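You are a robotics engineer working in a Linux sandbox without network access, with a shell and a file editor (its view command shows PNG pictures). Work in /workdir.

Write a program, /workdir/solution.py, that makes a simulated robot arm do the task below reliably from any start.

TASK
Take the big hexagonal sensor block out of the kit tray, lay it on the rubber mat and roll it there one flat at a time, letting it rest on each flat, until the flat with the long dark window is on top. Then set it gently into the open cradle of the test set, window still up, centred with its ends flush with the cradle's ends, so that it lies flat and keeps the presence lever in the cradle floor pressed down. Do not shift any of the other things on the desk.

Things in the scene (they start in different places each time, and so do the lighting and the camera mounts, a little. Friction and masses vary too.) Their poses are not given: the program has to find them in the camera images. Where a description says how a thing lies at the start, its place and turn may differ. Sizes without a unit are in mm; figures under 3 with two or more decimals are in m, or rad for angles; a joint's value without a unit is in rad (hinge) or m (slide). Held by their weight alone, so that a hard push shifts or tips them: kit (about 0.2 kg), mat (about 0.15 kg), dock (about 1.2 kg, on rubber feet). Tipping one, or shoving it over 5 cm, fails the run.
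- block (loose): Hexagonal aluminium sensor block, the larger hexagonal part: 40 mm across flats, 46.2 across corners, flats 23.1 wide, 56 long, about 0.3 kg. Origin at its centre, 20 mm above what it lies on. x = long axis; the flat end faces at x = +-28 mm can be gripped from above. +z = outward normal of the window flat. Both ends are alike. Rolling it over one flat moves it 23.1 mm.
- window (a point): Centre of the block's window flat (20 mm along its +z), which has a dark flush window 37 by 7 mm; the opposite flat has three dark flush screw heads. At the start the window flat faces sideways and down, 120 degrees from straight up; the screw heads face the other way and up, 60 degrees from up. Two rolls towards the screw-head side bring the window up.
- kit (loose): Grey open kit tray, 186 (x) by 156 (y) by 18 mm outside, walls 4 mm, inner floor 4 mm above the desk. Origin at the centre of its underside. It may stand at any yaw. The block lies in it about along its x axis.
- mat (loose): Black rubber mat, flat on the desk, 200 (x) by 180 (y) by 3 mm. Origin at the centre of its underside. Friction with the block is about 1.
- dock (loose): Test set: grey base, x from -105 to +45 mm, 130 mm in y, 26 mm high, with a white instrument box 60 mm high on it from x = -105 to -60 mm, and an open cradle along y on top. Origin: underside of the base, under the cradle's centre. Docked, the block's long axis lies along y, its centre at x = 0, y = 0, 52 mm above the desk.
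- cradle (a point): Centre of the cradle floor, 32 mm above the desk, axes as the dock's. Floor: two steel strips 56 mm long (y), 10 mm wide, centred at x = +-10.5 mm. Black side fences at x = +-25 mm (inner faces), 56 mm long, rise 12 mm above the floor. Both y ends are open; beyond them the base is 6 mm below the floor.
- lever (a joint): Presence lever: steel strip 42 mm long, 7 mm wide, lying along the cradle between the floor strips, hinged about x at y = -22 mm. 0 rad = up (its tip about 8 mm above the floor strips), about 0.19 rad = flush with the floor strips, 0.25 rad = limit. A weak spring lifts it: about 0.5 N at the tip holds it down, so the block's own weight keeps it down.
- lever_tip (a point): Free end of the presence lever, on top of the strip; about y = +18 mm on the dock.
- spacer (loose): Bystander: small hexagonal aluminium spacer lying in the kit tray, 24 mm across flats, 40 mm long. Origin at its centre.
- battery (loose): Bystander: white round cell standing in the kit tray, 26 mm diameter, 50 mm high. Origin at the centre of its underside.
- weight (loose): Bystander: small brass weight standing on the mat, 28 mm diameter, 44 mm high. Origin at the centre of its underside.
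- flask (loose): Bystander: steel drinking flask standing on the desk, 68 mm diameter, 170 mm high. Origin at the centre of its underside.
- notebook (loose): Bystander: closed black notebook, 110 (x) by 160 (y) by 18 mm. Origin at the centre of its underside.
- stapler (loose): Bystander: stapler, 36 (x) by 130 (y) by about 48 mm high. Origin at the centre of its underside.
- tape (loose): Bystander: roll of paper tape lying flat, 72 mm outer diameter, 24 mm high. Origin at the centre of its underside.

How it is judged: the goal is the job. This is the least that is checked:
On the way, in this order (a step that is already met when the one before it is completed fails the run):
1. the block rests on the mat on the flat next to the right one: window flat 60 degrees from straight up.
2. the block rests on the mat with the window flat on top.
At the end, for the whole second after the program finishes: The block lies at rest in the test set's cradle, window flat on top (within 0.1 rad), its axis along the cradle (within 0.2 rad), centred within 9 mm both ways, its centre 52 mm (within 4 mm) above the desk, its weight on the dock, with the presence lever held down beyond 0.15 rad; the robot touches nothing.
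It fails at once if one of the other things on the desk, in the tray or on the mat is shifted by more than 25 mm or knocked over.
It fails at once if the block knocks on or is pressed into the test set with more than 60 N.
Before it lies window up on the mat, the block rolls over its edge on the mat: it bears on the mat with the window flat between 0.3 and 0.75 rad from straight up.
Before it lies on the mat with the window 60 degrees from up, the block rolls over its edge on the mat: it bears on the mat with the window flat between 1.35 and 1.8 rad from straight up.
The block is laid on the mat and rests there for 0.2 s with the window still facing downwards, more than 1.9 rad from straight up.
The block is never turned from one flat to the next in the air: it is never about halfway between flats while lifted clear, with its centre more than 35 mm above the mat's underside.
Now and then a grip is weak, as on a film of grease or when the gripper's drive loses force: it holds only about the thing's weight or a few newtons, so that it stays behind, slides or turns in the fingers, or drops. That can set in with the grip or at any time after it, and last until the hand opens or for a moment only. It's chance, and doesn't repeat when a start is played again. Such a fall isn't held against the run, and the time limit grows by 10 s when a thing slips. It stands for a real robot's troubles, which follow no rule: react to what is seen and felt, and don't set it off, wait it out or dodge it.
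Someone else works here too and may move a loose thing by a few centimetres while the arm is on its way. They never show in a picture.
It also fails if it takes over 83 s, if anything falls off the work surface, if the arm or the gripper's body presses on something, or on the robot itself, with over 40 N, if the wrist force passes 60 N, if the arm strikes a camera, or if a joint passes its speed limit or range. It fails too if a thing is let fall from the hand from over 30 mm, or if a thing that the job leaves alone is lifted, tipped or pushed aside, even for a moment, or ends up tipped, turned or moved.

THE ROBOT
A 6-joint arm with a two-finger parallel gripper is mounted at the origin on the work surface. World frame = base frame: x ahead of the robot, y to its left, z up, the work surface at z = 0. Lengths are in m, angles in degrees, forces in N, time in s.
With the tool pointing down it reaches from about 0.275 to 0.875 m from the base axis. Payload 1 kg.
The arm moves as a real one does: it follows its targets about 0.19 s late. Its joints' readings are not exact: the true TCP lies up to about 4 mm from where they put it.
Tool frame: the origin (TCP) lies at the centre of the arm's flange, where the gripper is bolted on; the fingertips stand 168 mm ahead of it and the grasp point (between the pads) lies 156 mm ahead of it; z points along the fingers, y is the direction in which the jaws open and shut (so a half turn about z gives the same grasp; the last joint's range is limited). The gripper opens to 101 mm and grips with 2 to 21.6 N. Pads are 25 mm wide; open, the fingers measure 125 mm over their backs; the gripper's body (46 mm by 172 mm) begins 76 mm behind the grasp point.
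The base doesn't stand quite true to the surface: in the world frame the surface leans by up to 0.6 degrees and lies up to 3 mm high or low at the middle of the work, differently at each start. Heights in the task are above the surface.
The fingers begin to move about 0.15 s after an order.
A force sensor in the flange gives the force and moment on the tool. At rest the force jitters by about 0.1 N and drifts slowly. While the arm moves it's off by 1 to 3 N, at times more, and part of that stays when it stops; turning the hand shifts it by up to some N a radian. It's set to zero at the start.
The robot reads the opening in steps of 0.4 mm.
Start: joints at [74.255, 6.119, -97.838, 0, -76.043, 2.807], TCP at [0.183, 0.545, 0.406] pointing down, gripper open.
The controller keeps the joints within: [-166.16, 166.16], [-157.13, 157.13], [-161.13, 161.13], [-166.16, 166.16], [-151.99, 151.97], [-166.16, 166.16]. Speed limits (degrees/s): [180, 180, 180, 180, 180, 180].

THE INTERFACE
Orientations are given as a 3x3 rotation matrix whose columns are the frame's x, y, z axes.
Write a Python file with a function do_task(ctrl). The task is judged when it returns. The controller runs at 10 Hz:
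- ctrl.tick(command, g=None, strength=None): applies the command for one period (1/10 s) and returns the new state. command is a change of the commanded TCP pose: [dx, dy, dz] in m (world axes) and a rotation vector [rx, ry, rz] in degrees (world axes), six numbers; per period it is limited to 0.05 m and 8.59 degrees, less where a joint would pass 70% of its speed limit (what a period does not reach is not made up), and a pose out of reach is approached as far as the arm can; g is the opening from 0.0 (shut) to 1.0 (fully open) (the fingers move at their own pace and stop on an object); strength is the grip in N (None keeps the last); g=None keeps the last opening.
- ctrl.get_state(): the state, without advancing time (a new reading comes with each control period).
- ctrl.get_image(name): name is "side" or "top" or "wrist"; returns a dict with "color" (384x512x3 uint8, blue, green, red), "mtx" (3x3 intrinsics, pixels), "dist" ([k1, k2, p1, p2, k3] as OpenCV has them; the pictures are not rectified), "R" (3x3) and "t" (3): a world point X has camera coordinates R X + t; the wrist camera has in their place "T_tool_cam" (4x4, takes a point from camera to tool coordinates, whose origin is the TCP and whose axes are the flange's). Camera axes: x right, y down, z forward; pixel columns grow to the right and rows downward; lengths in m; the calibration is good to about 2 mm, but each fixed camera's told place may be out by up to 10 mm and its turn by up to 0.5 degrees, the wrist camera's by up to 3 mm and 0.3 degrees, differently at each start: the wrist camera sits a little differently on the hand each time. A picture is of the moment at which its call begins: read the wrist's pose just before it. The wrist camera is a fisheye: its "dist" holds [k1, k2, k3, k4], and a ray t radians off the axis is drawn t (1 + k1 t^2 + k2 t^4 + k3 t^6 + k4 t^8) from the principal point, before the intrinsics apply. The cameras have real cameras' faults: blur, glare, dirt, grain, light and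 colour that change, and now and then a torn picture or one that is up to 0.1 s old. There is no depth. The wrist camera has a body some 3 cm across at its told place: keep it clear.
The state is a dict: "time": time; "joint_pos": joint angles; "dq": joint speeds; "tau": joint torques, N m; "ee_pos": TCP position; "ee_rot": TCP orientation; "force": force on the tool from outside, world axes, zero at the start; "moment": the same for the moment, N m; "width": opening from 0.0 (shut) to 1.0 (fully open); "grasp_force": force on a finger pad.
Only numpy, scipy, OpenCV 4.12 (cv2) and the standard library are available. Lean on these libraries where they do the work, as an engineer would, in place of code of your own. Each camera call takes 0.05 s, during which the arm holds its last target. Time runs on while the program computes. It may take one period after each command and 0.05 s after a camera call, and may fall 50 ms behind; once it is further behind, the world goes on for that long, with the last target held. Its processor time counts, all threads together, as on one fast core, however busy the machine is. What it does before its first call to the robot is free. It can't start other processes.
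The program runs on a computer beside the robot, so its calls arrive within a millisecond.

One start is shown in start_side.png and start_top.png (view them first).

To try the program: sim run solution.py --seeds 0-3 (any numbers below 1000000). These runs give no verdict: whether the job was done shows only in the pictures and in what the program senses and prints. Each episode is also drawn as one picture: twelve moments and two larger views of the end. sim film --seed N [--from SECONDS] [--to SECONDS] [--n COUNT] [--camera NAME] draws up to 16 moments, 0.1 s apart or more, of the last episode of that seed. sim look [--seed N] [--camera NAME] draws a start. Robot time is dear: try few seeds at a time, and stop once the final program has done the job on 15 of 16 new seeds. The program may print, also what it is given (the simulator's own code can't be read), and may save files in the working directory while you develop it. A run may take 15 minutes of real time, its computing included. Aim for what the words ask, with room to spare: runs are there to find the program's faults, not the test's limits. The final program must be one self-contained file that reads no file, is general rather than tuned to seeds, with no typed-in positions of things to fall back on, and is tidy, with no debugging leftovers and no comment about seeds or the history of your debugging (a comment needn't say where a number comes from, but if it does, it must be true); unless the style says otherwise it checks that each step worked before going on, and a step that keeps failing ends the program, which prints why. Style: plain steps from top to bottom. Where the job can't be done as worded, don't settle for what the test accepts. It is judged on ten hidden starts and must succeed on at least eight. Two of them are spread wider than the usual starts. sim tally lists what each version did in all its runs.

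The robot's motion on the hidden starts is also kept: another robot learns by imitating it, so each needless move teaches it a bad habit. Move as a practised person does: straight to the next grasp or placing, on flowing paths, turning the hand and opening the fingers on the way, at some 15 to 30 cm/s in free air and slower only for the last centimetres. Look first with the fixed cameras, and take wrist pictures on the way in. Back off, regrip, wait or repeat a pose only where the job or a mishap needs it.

View /workdir/start_side.png

View /workdir/start_top.png

```bash
cd /workdir; ls -la; sim --help; sim run --help; sim look --help; sim film --help; nproc; python3 -V; python3 -c "import numpy,scipy,cv2;print(numpy.__version__,scipy.__version__,cv2.__version__)"
```

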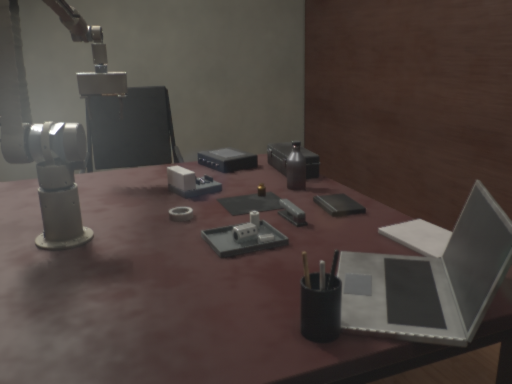

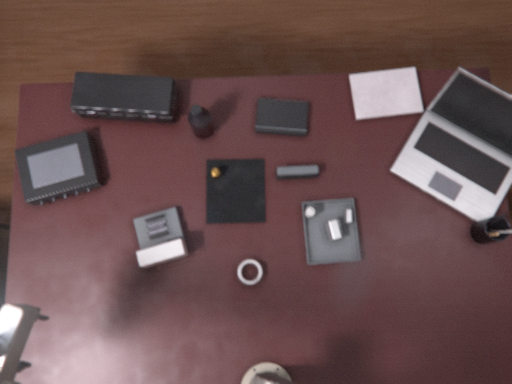

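```text
total 452
drwxr-xr-x  3 agent agent   4096 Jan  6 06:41 .
drwxr-xr-x 23 root  root    4096 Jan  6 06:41 ..
drwxr-xr-x  2 agent agent   4096 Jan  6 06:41 pics
-rw-r--r--  1 agent agent 171532 Jan  1  1970 start_side.png
-rw-r--r--  1 agent agent 278495 Jan  1  1970 start_top.png
usage: sim [-h] {run,look,film,tally} ...

positional arguments:
  {run,look,film,tally}

options:
  -h, --help            show this help message and exit
usage: sim run [-h] [--seeds SEEDS] [--film] program

positional arguments:
  program

options:
  -h, --help     show this help message and exit
  --seeds SEEDS
  --film
usage: sim look [-h] [--seed SEED] [--camera CAMERA]

options:
  -h, --help       show this help message and exit
  --seed SEED
  --camera CAMERA
usage: sim film [-h] [--seed SEED] [--from START] [--to STOP] [--n N]
                [--camera CAMERA]

options:
  -h, --help       show this help message and exit
  --seed SEED
  --from START
  --to STOP
  --n N
  --camera CAMERA
4
Python 3.13.15
2.3.5 1.16.1 4.12.0
```

```bash
cd /workdir; for s in 1 2; do sim look --seed $s; done; sim look --seed 1 --camera wrist; ls -la pics; sim tally
```

```text
picture: /workdir/pics/look_1.png
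picture: /workdir/pics/look_2.png
picture: /workdir/pics/look_3.png
total 652
drwxr-xr-x 2 agent agent   4096 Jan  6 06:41 .
drwxr-xr-x 3 agent agent   4096 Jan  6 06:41 ..
-rw-r--r-- 1 agent agent 175612 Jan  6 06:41 look_1.png
-rw-r--r-- 1 agent agent 192525 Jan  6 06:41 look_2.png
-rw-r--r-- 1 agent agent 286497 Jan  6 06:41 look_3.png
no runs yet
```

View /workdir/pics/look_1.png

View /workdir/pics/look_2.png

View /workdir/pics/look_3.png

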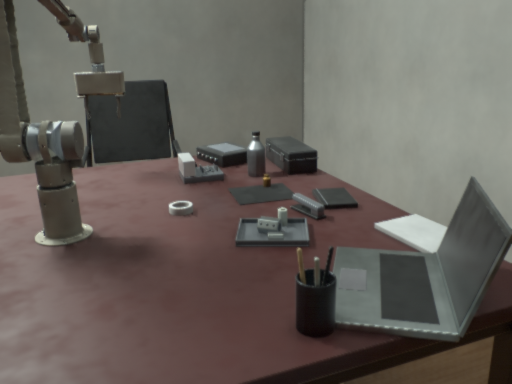

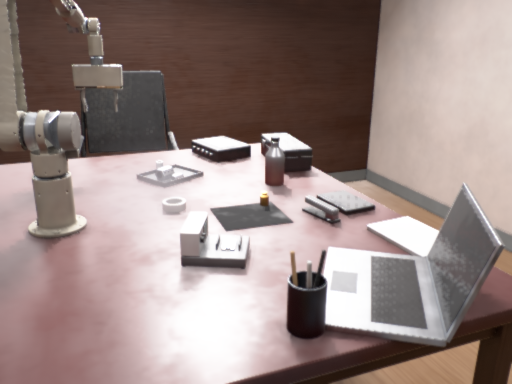

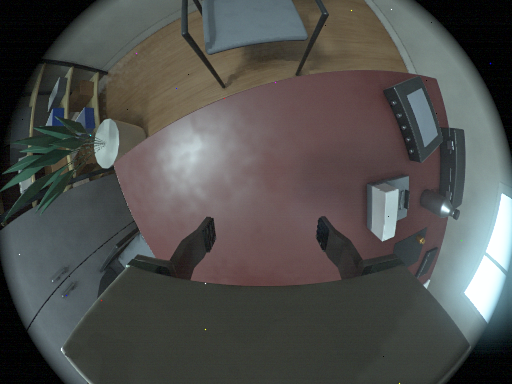

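```bash
cd /workdir; mkdir -p dev data; cat > dev/probe.py <<'E'
import numpy as np, pickle, os, glob
def do_task(ctrl):
    d={'state':ctrl.get_state()}
    for n in ['top','side','wrist']:
        d[n]=[ctrl.get_image(n) for _ in range(2)]
    k=len(glob.glob('/workdir/data/start_*.pkl'))
    import time
    pickle.dump(d,open('/workdir/data/start_%d.pkl'%time.time_ns(),'wb'))
    np.set_printoptions(precision=4,suppress=True)
    print(d['state'])
    for n in ['top','side','wrist']:
        print(n,{k:v for k,v in d[n][0].items() if k!='color'})
E
time sim run dev/probe.py --seeds 0-1; ls data pics
```

```text
seed 0: ran (1.6 s)
  peaks (forces smoothed over 0.04 s; joint_speed as a share of its limit): {'wrist_N': 0.33, 'joint_speed': 0.0}
  printed:
    {'time': 0.0, 'joint_pos': array([ 74.2522,   6.1018, -98.6576,   0.1496, -76.0489,   2.8075]), 'dq': array([ 0.1349,  0.1875, -0.4004,  0.0848, -0.0406, -0.0171]), 'tau': array([ -0.0679, -17.0065,  13.6005,  -0.601 ,  -0.0714,   0.0016]), 'ee_pos': array([0.1816, 0.5414, 0.3988]), 'ee_rot': array([[ 0.3188,  0.9478, -0.0063],
           [ 0.9477, -0.3188, -0.0129],
           [-0.0142, -0.0018, -0.9999]]), 'force': array([0., 0., 0.]), 'moment': array([-0.    , -0.0005,  0.0003]), 'grasp_force': 0.0, 'width': 1.000734564224737}
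    top {'mtx': array([[483.6 ,   0.  , 265.66],
           [  0.  , 483.6 , 191.1 ],
           [  0.  ,   0.  ,   1.  ]]), 'dist': array([0.0327, 0.    , 0.    , 0.    , 0.    ]), 'R': array([[-0.0245, -0.9997, -0.0081],
           [-0.9768,  0.0257, -0.2126],
           [ 0.2128,  0.0027, -0.9771]]), 't': array([0.0017, 0.5708, 1.3436])}
    side {'mtx': array([[484.5333,   0.    , 256.108 ],
           [  0.    , 484.0853, 187.148 ],
           [  0.    ,   0.    ,   1.    ]]), 'dist': array([0., 0., 0., 0., 0.]), 'R': array([[ 0.9339, -0.3575,  0.0037],
           [-0.0984, -0.2671, -0.9586],
           [ 0.3437,  0.8949, -0.2846]]), 't': array([-0.5379,  0.1072,  1.3336])}
    wrist {'mtx': array([[171.144,   0.   , 264.756],
           [  0.   , 171.448, 194.716],
           [  0.   ,   0.   ,   1.   ]]), 'dist': array([-0.0184, -0.0065,  0.0014, -0.0001]), 'T_tool_cam': array([[ 0.0011, -0.9586, -0.2849,  0.0758],
           [ 1.    ,  0.0011,  0.0002, -0.0022],
           [ 0.0001, -0.2849,  0.9586,  0.0191],
           [ 0.    ,  0.    ,  0.    ,  1.    ]])}
seed 1: ran (1.6 s)
  peaks (forces smoothed over 0.04 s; joint_speed as a share of its limit): {'wrist_N': 0.37, 'joint_speed': 0.0}
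  printed:
    {'time': 0.0, 'joint_pos': array([ 74.2565,   6.1019, -98.6601,   0.1513, -76.0229,   2.8078]), 'dq': array([ 0.052 ,  0.213 , -0.3641,  0.148 ,  0.1031,  0.0389]), 'tau': array([ -0.2282, -16.8642,  13.645 ,  -0.6197,  -0.0505,   0.0047]), 'ee_pos': array([0.1816, 0.5415, 0.3988]), 'ee_rot': array([[ 0.3187,  0.9478, -0.0062],
           [ 0.9477, -0.3188, -0.0125],
           [-0.0138, -0.0019, -0.9999]]), 'force': array([0., 0., 0.]), 'moment': array([0.0061, 0.0041, 0.0023]), 'grasp_force': 0.0, 'width': 1.000734564224737}
    top {'mtx': array([[483.6 ,   0.  , 265.66],
           [  0.  , 483.6 , 191.1 ],
           [  0.  ,   0.  ,   1.  ]]), 'dist': array([0.0327, 0.    , 0.    , 0.    , 0.    ]), 'R': array([[-0.0359, -0.9993, -0.0114],
           [-0.9768,  0.0375, -0.211 ],
           [ 0.2113,  0.0036, -0.9774]]), 't': array([0.0303, 0.5612, 1.3639])}
    side {'mtx': array([[484.5333,   0.    , 256.108 ],
           [  0.    , 484.0853, 187.148 ],
           [  0.    ,   0.    ,   1.    ]]), 'dist': array([0., 0., 0., 0., 0.]), 'R': array([[ 0.929 , -0.3685, -0.0349],
           [-0.1436, -0.272 , -0.9515],
           [ 0.3412,  0.8889, -0.3056]]), 't': array([-0.5304,  0.1281,  1.3269])}
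    wrist {'mtx': array([[171.144,   0.   , 264.756],
           [  0.   , 171.448, 194.716],
           [  0.   ,   0.   ,   1.   ]]), 'dist': array([-0.0184, -0.0065,  0.0014, -0.0001]), 'T_tool_cam': array([[ 0.0011, -0.9586, -0.2849,  0.0758],
           [ 1.    ,  0.0011,  0.0002, -0.0022],
           [ 0.0001, -0.2849,  0.9586,  0.0191],
           [ 0.    ,  0.    ,  0.    ,  1.    ]])}
2 run
data:
start_1799217712544546913.pkl
start_1799217713192508666.pkl

pics:
look_1.png
look_2.png
look_3.png

real	0m4.077s
user	0m0.026s
sys	0m0.007s
```

```bash
cd /workdir; sed -i '/print/d;/for n in .*:$/{x;s/^/x/;/xx/{x;d};x}' dev/probe.py; cat dev/probe.py; time sim run dev/probe.py --seeds 2-23 | grep -c ran; 
cat > dev/sheet.py <<'E'
import pickle,glob,cv2,numpy as np
fs=sorted(glob.glob('data/start_*.pkl'))
for i,f in enumerate(fs):
    import os; os.rename(f,'data/s%03d.pkl'%i)
fs=sorted(glob.glob('data/s0*.pkl'))
for p in range(2):
    ims=[]
    for i in range(12*p,12*p+12):
        d=pickle.load(open(fs[i],'rb')); im=d['top'][0]['color'].copy(); cv2.putText(im,str(i),(5,20),0,.7,(0,255,255),2); ims.append(im)
    cv2.imwrite('pics/sheet%d.png'%p,np.vstack([np.hstack(ims[r*4:r*4+4]) for r in range(3)]))
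E
python3 dev/sheet.py
```

```text
import numpy as np, pickle, os, glob
def do_task(ctrl):
    d={'state':ctrl.get_state()}
    for n in ['top','side','wrist']:
        d[n]=[ctrl.get_image(n) for _ in range(2)]
    k=len(glob.glob('/workdir/data/start_*.pkl'))
    import time
    pickle.dump(d,open('/workdir/data/start_%d.pkl'%time.time_ns(),'wb'))
22

real	0m28.166s
user	0m0.026s
sys	0m0.013s
```

View /workdir/pics/sheet0.png

View /workdir/pics/sheet1.png

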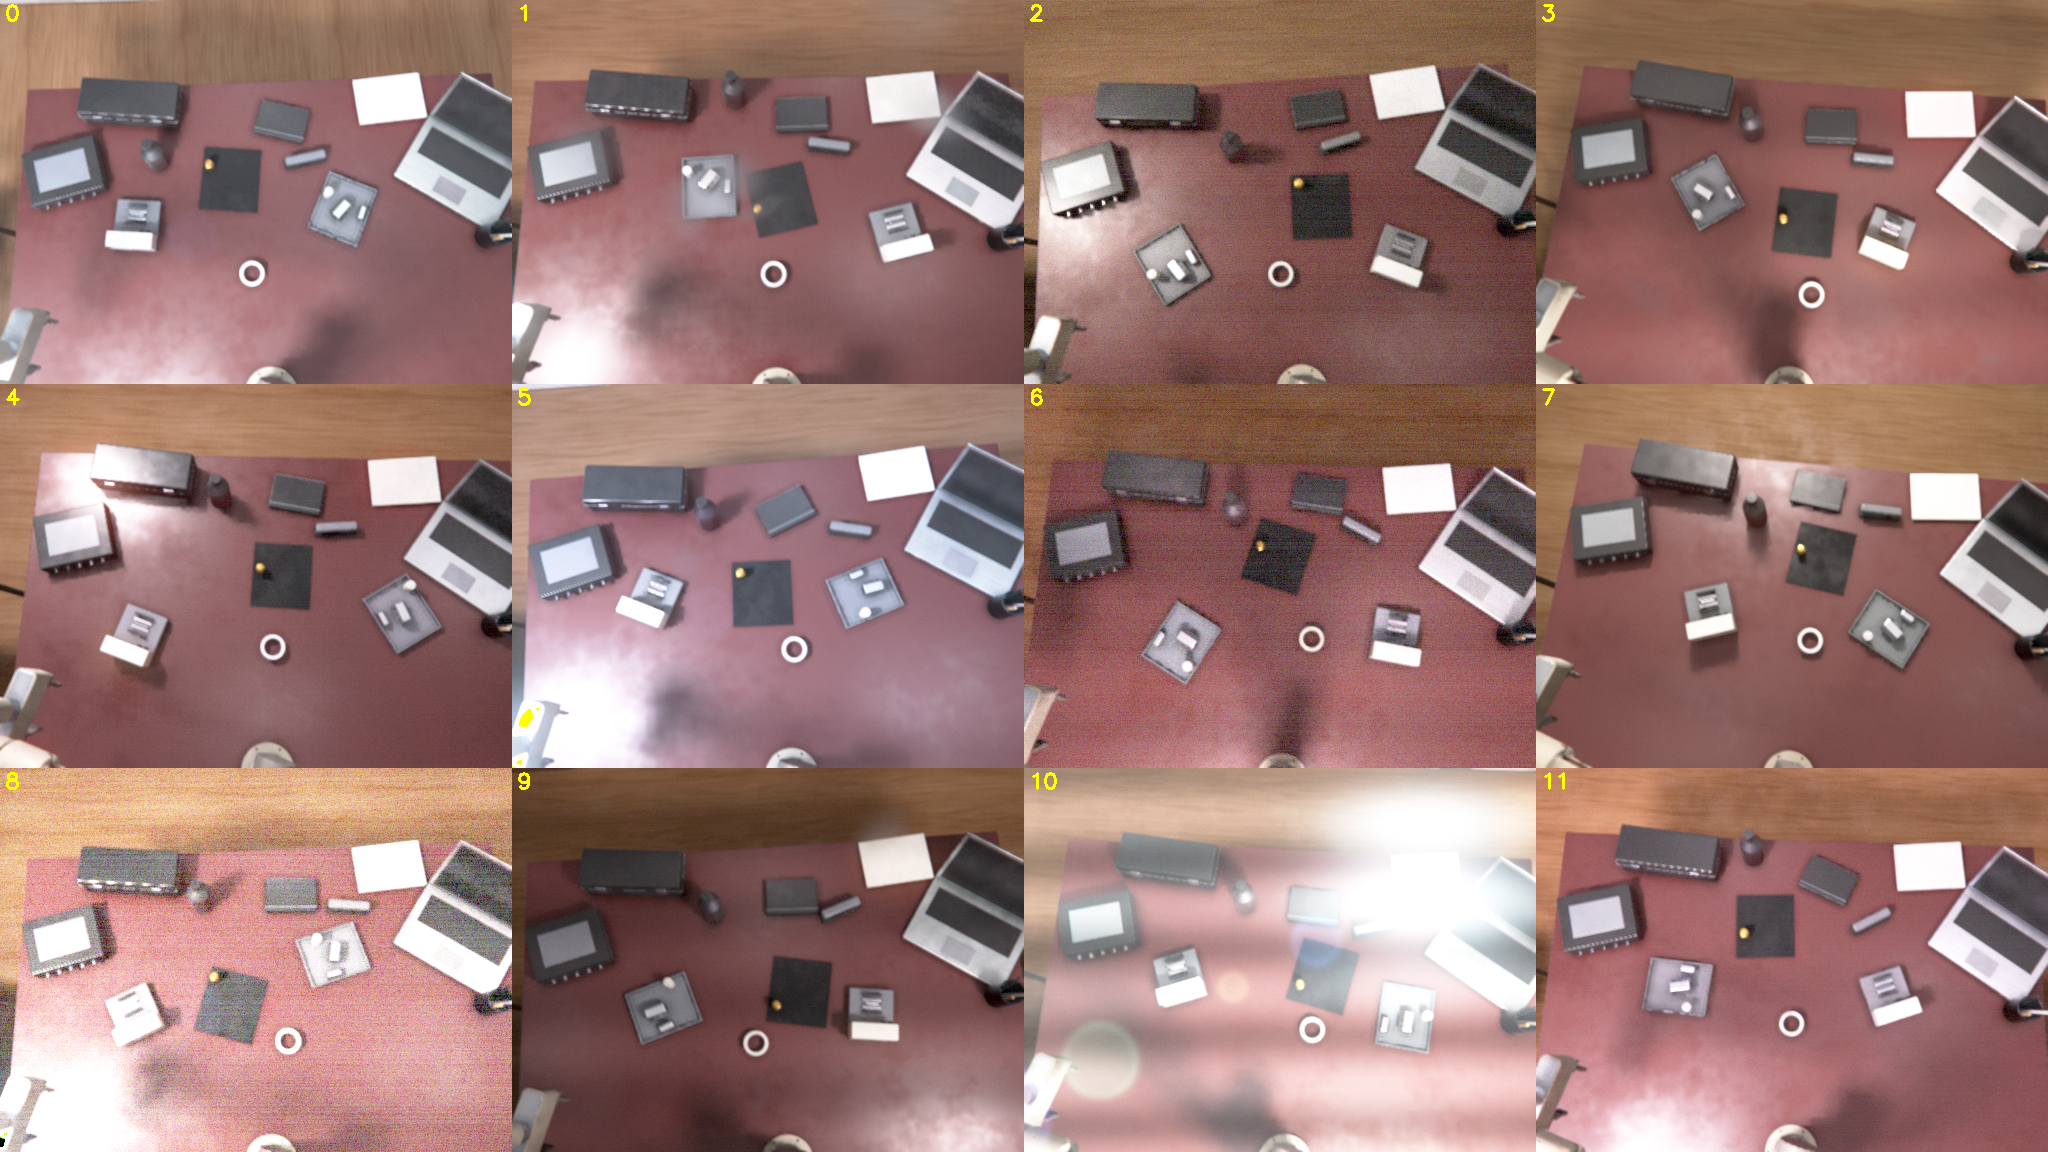

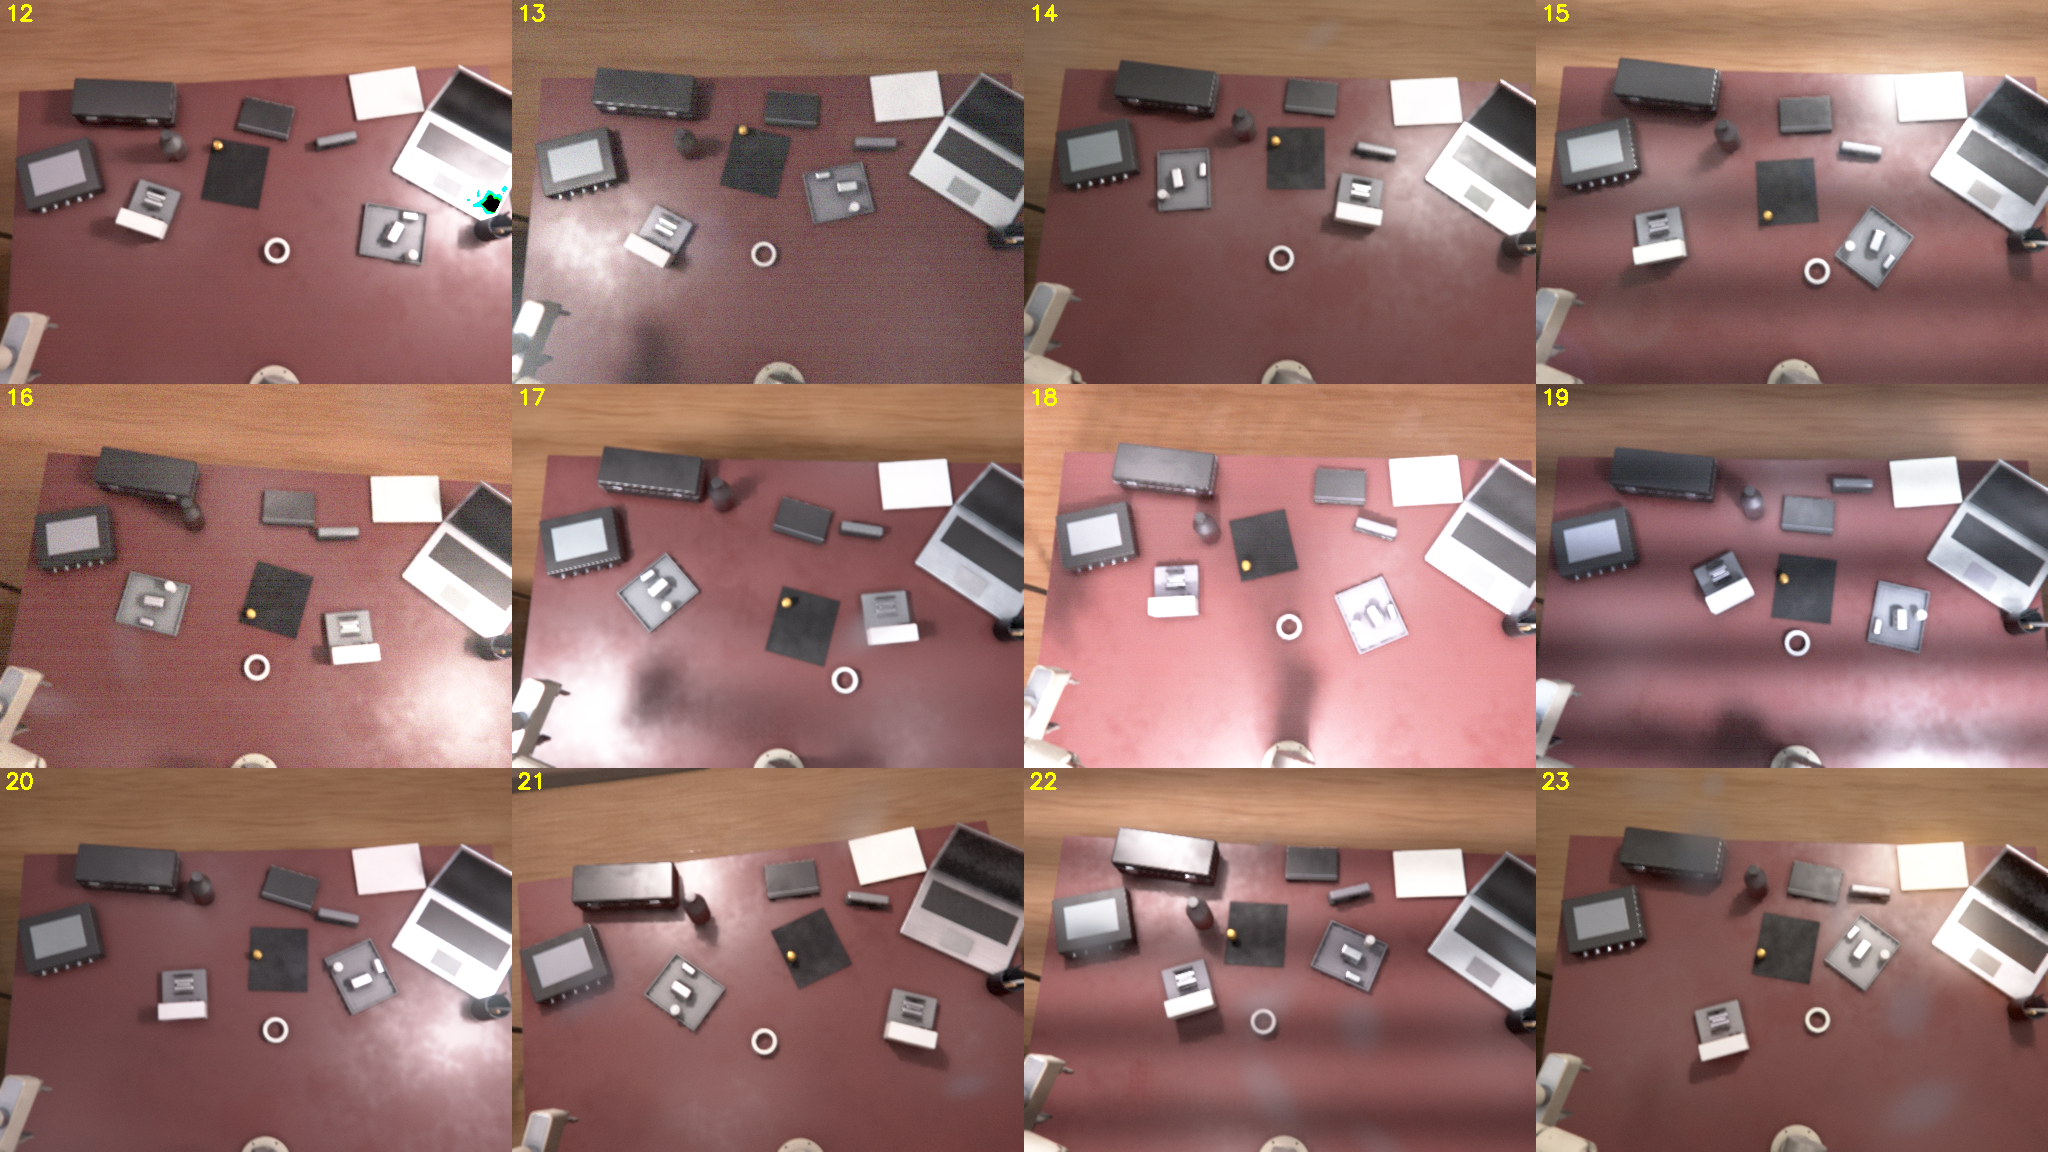

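```bash
cd /workdir; cat > dev/rect.py <<'E'
import pickle,glob,cv2,numpy as np
def proj(im,P):
    c=P@im['R'].T+im['t']; x=c[...,:2]/c[...,2:]; r2=(x**2).sum(-1,keepdims=True)
    x=x*(1+im['dist'][0]*r2); K=im['mtx']
    return (x*[K[0,0],K[1,1]]+K[:2,2]).astype(np.float32)
xs=np.arange(.95,.2,-.003); ys=np.arange(.66,-.66,-.003)
X,Y=np.meshgrid(xs,ys,indexing='ij'); P=np.dstack([X,Y,0*X+.01])
rows=[]
for i in [1,2,6,8,10,13,18,19]:
    d=pickle.load(open('data/s%03d.pkl'%i,'rb')); im=d['top'][0]
    a=(im['color'].astype(np.float32)+d['top'][1]['color'])/2
    r=cv2.remap(a,proj(im,P),None,1)
    b=cv2.GaussianBlur(r,(0,0),1.2)
    red=(b[...,2]-b[...,1])/(b.mean(2)+20)
    s=cv2.remap(d['side'][0]['color'],proj(d['side'][0],P),None,1)
    rows.append(np.hstack([r,np.dstack([np.clip(red*400+60,0,255)]*3)]).astype(np.uint8))
cv2.imwrite('pics/a.png',np.vstack([np.hstack(rows[k:k+2]) for k in range(0,8,2)]))
ims=[pickle.load(open('data/s%03d.pkl'%i,'rb'))['side'][0]['color'][110:290,120:420] for i in range(24)]
cv2.imwrite('pics/b.png',cv2.resize(np.vstack([np.hstack(ims[k:k+4]) for k in range(0,24,4)]),None,fx=1.5,fy=1.5))
E
python3 dev/rect.py
```

View /workdir/pics/a.png

View /workdir/pics/b.png

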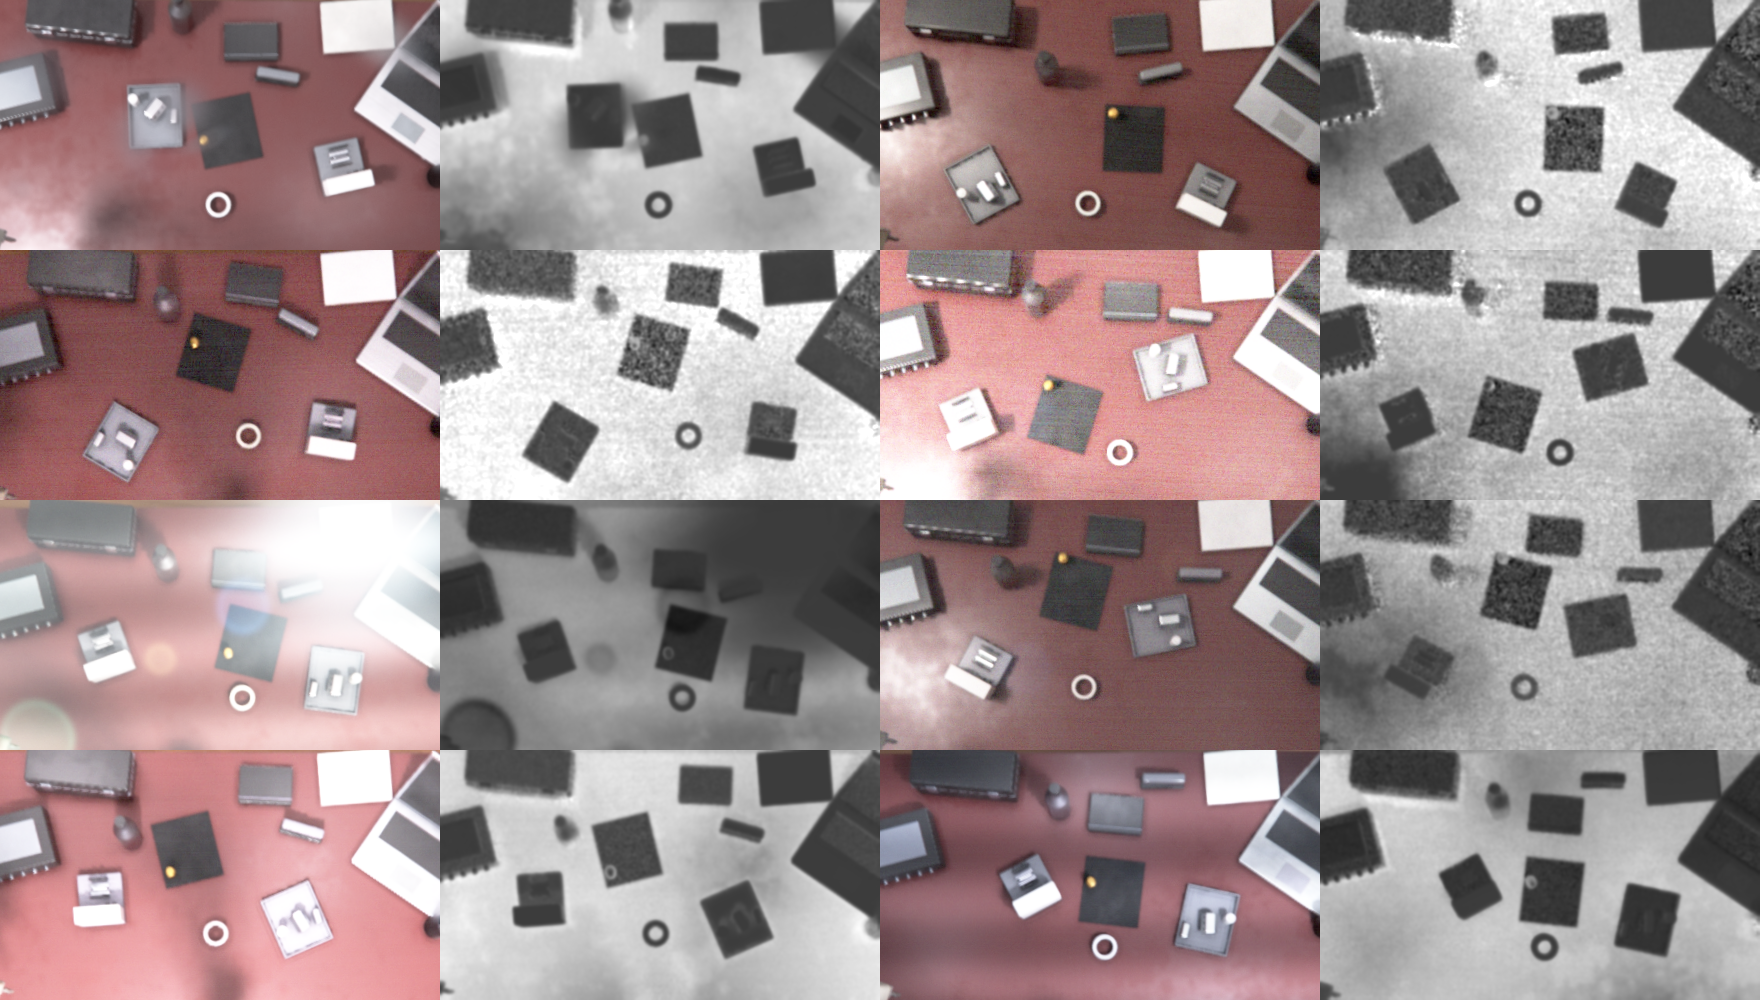

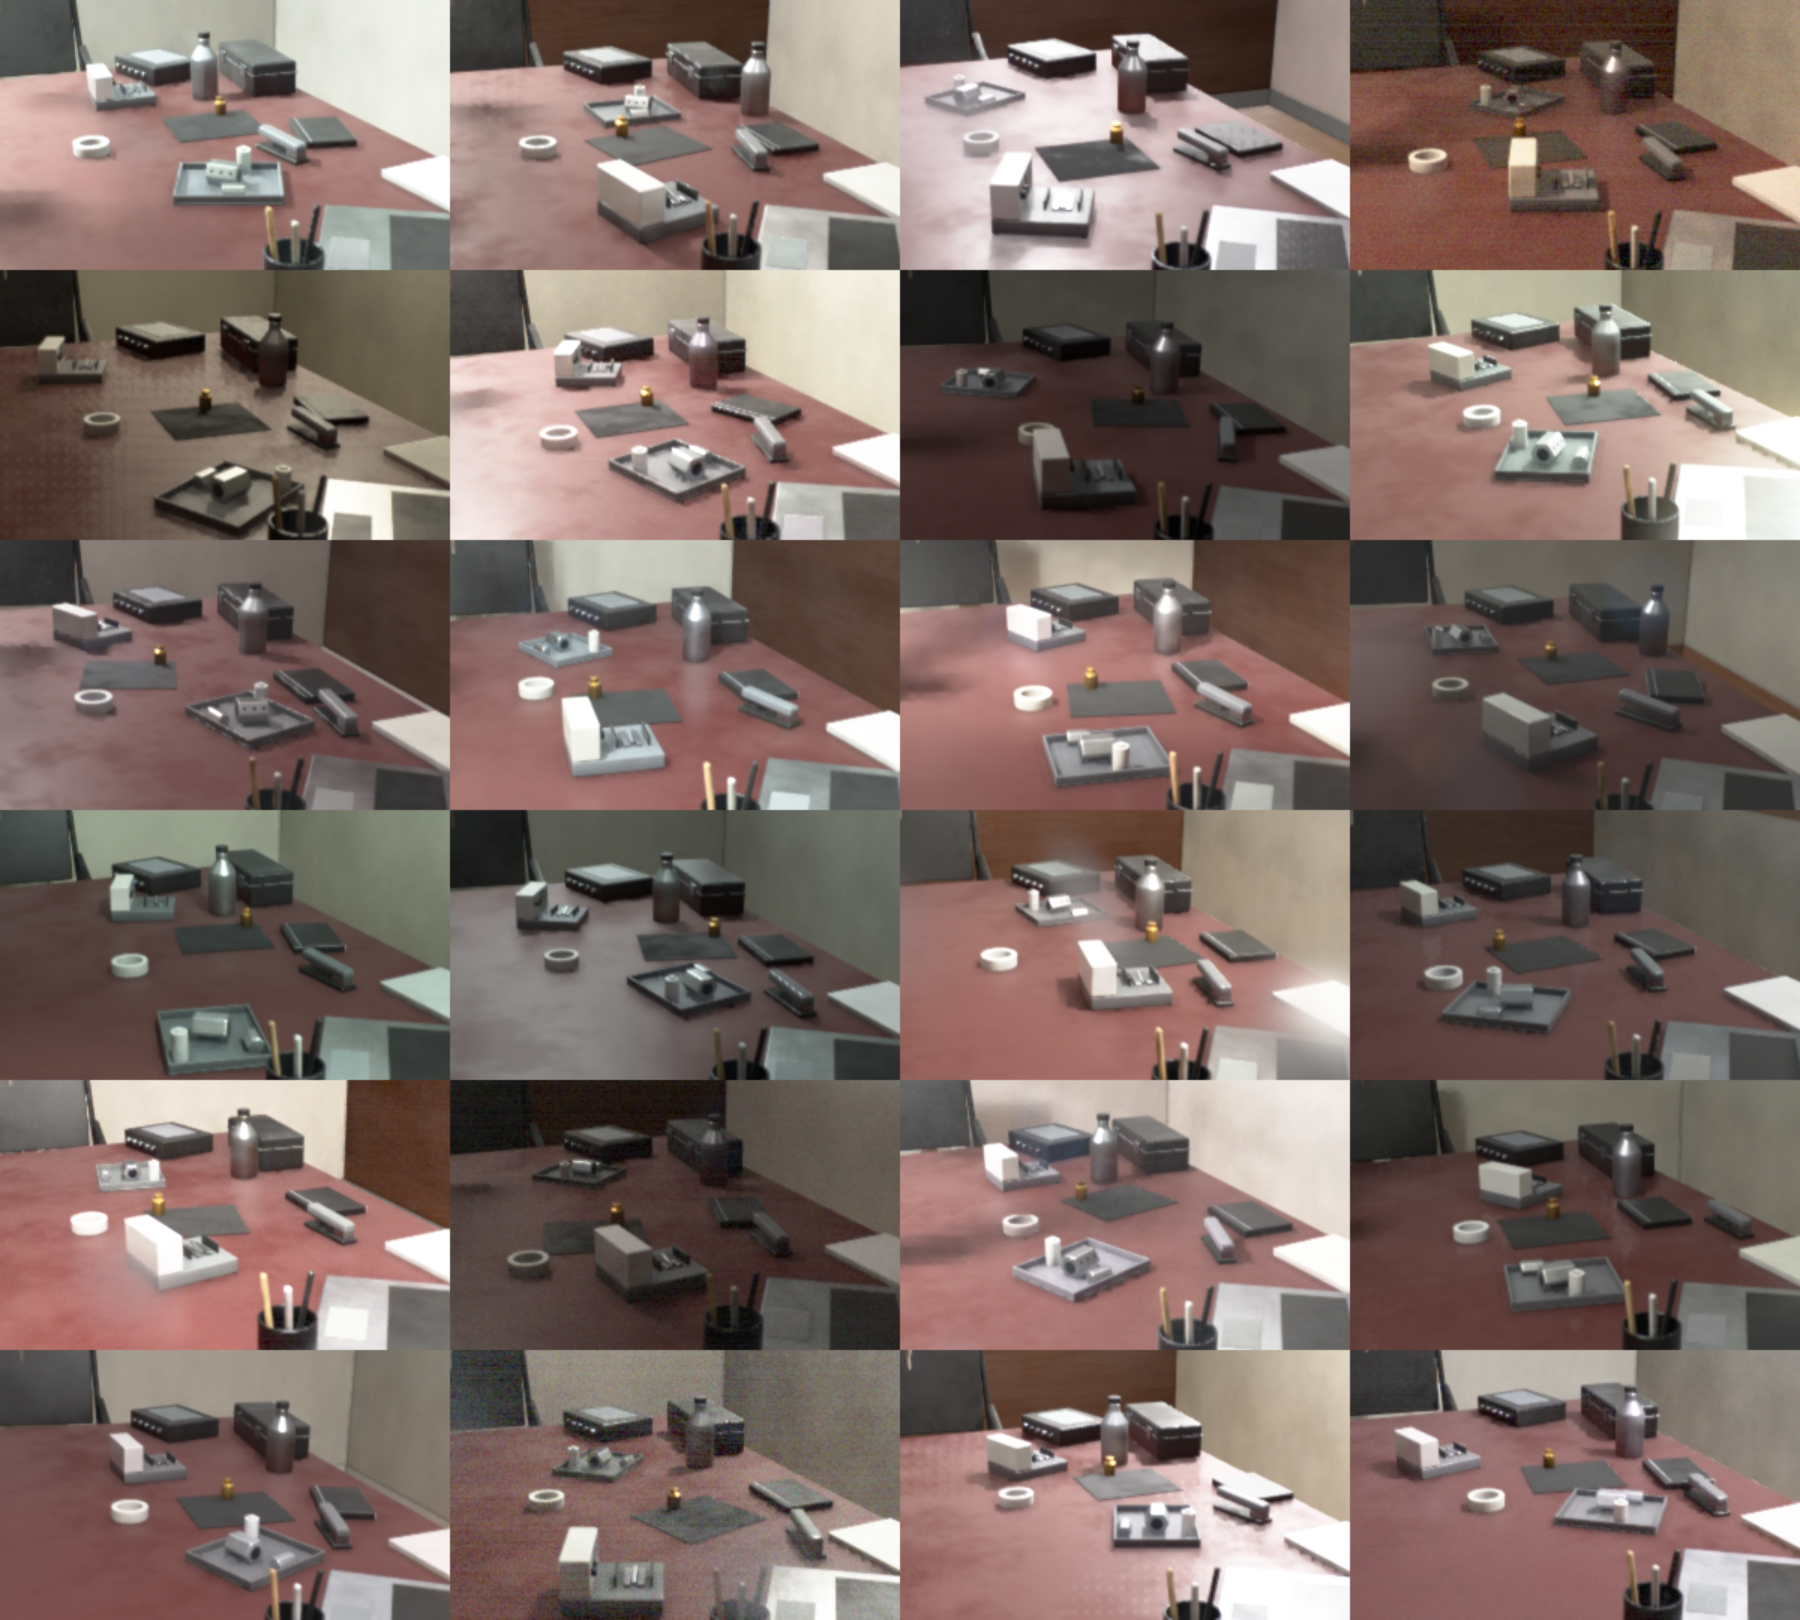

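```bash
cd /workdir; cat > dev/top.py <<'E'
import pickle,glob,cv2,numpy as np,time
cv2.setNumThreads(1)
def proj(im,P):
    c=P@im['R'].T+im['t']; x=c[...,:2]/c[...,2:]; r2=(x**2).sum(-1,keepdims=True)
    x=x*(1+im['dist'][0]*r2); K=im['mtx']
    return (x*[K[0,0],K[1,1]]+K[:2,2]).astype(np.float32)
CELL=.004
g=np.arange(-.9,.9,CELL)
xs=np.arange(.1,1.0,CELL); ys=np.arange(-.75,.75,CELL)
X,Y=np.meshgrid(xs,ys); P=np.dstack([X,Y,0*X+.015])
def things(ims):
    a=np.mean([i['color'] for i in ims],0).astype(np.float32)
    r=cv2.remap(cv2.GaussianBlur(a,(0,0),1.0),proj(ims[0],P),None,1)
    red=(r[...,2]-r[...,1])/(r.mean(2)+40)
    s=cv2.GaussianBlur(red,(0,0),1.5)
    k=np.ones((61,61),np.uint8)
    desk=cv2.blur(cv2.morphologyEx(s,cv2.MORPH_CLOSE,k),(15,15))
    return np.clip(1-red/np.maximum(desk,.04),0,1).astype(np.float32),r
def rects(m,sizes):
    out={n:[] for n in sizes}
    ok=(np.hypot(X,Y)<.85)&(np.hypot(X,Y)>.28)
    best={n:np.full(m.shape,-9,np.float32) for n in sizes}; ang={n:np.zeros(m.shape) for n in sizes}
    for n,(a,b) in sizes.items():
        u,v=np.meshgrid(*[np.arange(-38,39)*CELL]*2)
        for th in np.radians(np.arange(0,180,6)):
            d=np.maximum(abs(u*np.cos(th)+v*np.sin(th))-a/2,abs(-u*np.sin(th)+v*np.cos(th))-b/2)
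            ins=(d<0)*(1+3.*(d>-.012)); o=(d>0)&(d<.012)
            k=ins/ins.sum()-o/o.sum()
            s=cv2.filter2D(m,-1,k.astype(np.float32))
            w=s>best[n]; best[n][w]=s[w]; ang[n][w]=th
        s=np.where(ok,best[n],-9)
        for _ in range(3):
            i=np.unravel_index(s.argmax(),s.shape); out[n].append((X[i],Y[i],ang[n][i],s[i])); s[np.hypot(X-X[i],Y-Y[i])<.1]=-9
    return out
S=dict(mat=(.2,.18),kit=(.188,.158),dock=(.155,.138))
if __name__=='__main__':
  np.set_printoptions(precision=2,suppress=True,linewidth=200)
  vis=[];R={}
  for i in range(24):
    d=pickle.load(open('data/s%03d.pkl'%i,'rb')); t=time.time()
    m,r=things(d['top']); o=rects(m,S); R[i]=o
    print(i,round(time.time()-t,2),[(n,np.array(v[0]),round(float(v[1][3]),2)) for n,v in o.items()])
    vis.append((m*255).astype(np.uint8).T[::-1,::-1])
  cv2.imwrite('pics/a.png',np.vstack([np.hstack(vis[k:k+4]) for k in range(0,24,4)]))
E
python3 dev/top.py
```

View /workdir/pics/a.png

```text
0 0.43 [('mat', array([0.62, 0.12, 3.04, 0.75]), 0.63), ('kit', array([ 0.51, -0.22,  2.72,  0.67]), 0.54), ('dock', array([0.48, 0.4 , 3.04, 0.6 ]), 0.56)]
1 0.41 [('mat', array([ 0.56, -0.02,  0.21,  0.62]), 0.55), ('kit', array([ 0.46, -0.38,  1.78,  0.53]), 0.49), ('dock', array([ 0.45, -0.36,  0.21,  0.62]), 0.51)]
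2 0.41 [('mat', array([ 0.54, -0.1 ,  0.  ,  0.68]), 0.55), ('kit', array([0.4 , 0.35, 0.52, 0.58]), 0.5), ('dock', array([ 0.37, -0.32,  2.72,  0.61]), 0.46)]
3 0.43 [('mat', array([ 0.48, -0.01,  0.  ,  0.68]), 0.57), ('kit', array([0.56, 0.29, 0.63, 0.64]), 0.48), ('dock', array([ 0.45, -0.26,  2.83,  0.63]), 0.51)]
4 0.43 [('mat', array([ 0.56, -0.04,  0.  ,  0.73]), 0.6), ('kit', array([ 0.45, -0.4 ,  0.52,  0.61]), 0.48), ('dock', array([0.37, 0.39, 2.83, 0.53]), 0.49)]
5 0.42 [('mat', array([0.52, 0.04, 0.  , 0.8 ]), 0.67), ('kit', array([ 0.49, -0.26,  1.88,  0.72]), 0.54), ('dock', array([0.54, 0.37, 2.72, 0.58]), 0.54)]
6 0.43 [('mat', array([0.64, 0.02, 2.83, 0.6 ]), 0.57), ('kit', array([0.38, 0.3 , 2.62, 0.63]), 0.44), ('dock', array([ 0.41, -0.33,  3.04,  0.54]), 0.45)]
7 0.43 [('mat', array([ 0.44, -0.25,  1.05,  0.63]), 0.62), ('kit', array([ 0.44, -0.26,  1.05,  0.67]), 0.49), ('dock', array([0.44, 0.27, 0.31, 0.63]), 0.49)]
8 0.42 [('mat', array([0.46, 0.11, 2.83, 0.68]), 0.6), ('kit', array([ 0.6 , -0.21,  1.88,  0.61]), 0.48), ('dock', array([0.44, 0.4 , 0.31, 0.64]), 0.49)]
9 0.42 [('mat', array([0.46, 0.33, 1.88, 0.67]), 0.67), ('kit', array([0.46, 0.33, 1.88, 0.65]), 0.49), ('dock', array([ 0.39, -0.29,  3.04,  0.61]), 0.48)]
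10 0.42 [('mat', array([ 0.52, -0.09,  2.93,  0.8 ]), 0.65), ('kit', array([ 0.41, -0.34,  3.04,  0.63]), 0.57), ('dock', array([0.5 , 0.34, 0.31, 0.59]), 0.49)]
11 0.43 [('mat', array([0.66, 0.1 , 0.  , 0.66]), 0.54), ('kit', array([0.46, 0.36, 1.47, 0.55]), 0.46), ('dock', array([ 0.45, -0.27,  0.31,  0.53]), 0.49)]
12 0.42 [('mat', array([0.64, 0.08, 2.93, 0.6 ]), 0.45), ('kit', array([ 0.42, -0.37,  1.36,  0.58]), 0.48), ('dock', array([0.54, 0.34, 2.72, 0.54]), 0.45)]
13 0.42 [('mat', array([0.68, 0.07, 2.93, 0.69]), 0.57), ('kit', array([ 0.57, -0.18,  1.78,  0.58]), 0.52), ('dock', array([ 0.85, -0.04,  1.47,  0.46]), 0.45)]
14 0.43 [('mat', array([0.67, 0.  , 0.  , 0.69]), 0.56), ('kit', array([0.59, 0.34, 0.1 , 0.57]), 0.46), ('dock', array([ 0.54, -0.19,  3.04,  0.55]), 0.42)]
15 0.42 [('mat', array([0.56, 0.04, 0.1 , 0.72]), 0.61), ('kit', array([ 0.4 , -0.22,  2.51,  0.66]), 0.53), ('dock', array([0.41, 0.41, 0.21, 0.56]), 0.53)]
16 0.42 [('mat', array([ 0.51, -0.03,  2.93,  0.61]), 0.55), ('kit', array([0.48, 0.33, 1.36, 0.55]), 0.47), ('dock', array([ 0.42, -0.26,  0.21,  0.58]), 0.44)]
17 0.43 [('mat', array([ 0.41, -0.05,  2.93,  0.7 ]), 0.63), ('kit', array([0.5 , 0.38, 2.3 , 0.71]), 0.53), ('dock', array([ 0.44, -0.3 ,  0.1 ,  0.56]), 0.52)]
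18 0.42 [('mat', array([0.65, 0.1 , 0.21, 0.67]), 0.57), ('kit', array([ 0.44, -0.23,  0.42,  0.68]), 0.52), ('dock', array([0.5 , 0.36, 0.  , 0.63]), 0.52)]
19 0.42 [('mat', array([ 0.52, -0.03,  3.04,  0.75]), 0.68), ('kit', array([ 0.44, -0.32,  2.93,  0.66]), 0.53), ('dock', array([0.54, 0.21, 0.52, 0.68]), 0.55)]
20 0.42 [('mat', array([ 0.59, -0.04,  0.  ,  0.67]), 0.5), ('kit', array([ 0.54, -0.29,  0.42,  0.58]), 0.46), ('dock', array([0.49, 0.24, 0.  , 0.58]), 0.5)]
21 0.42 [('mat', array([ 0.62, -0.12,  0.31,  0.6 ]), 0.47), ('kit', array([0.54, 0.28, 0.84, 0.51]), 0.47), ('dock', array([ 0.37, -0.37,  2.72,  0.57]), 0.44)]
22 0.42 [('mat', array([0.65, 0.11, 0.  , 0.56]), 0.56), ('kit', array([ 0.59, -0.17,  1.15,  0.58]), 0.42), ('dock', array([0.47, 0.31, 0.21, 0.55]), 0.47)]
23 0.42 [('mat', array([0.6 , 0.04, 2.93, 0.57]), 0.45), ('kit', array([ 0.58, -0.19,  2.51,  0.49]), 0.45), ('dock', array([0.34, 0.23, 0.21, 0.6 ]), 0.39)]
```

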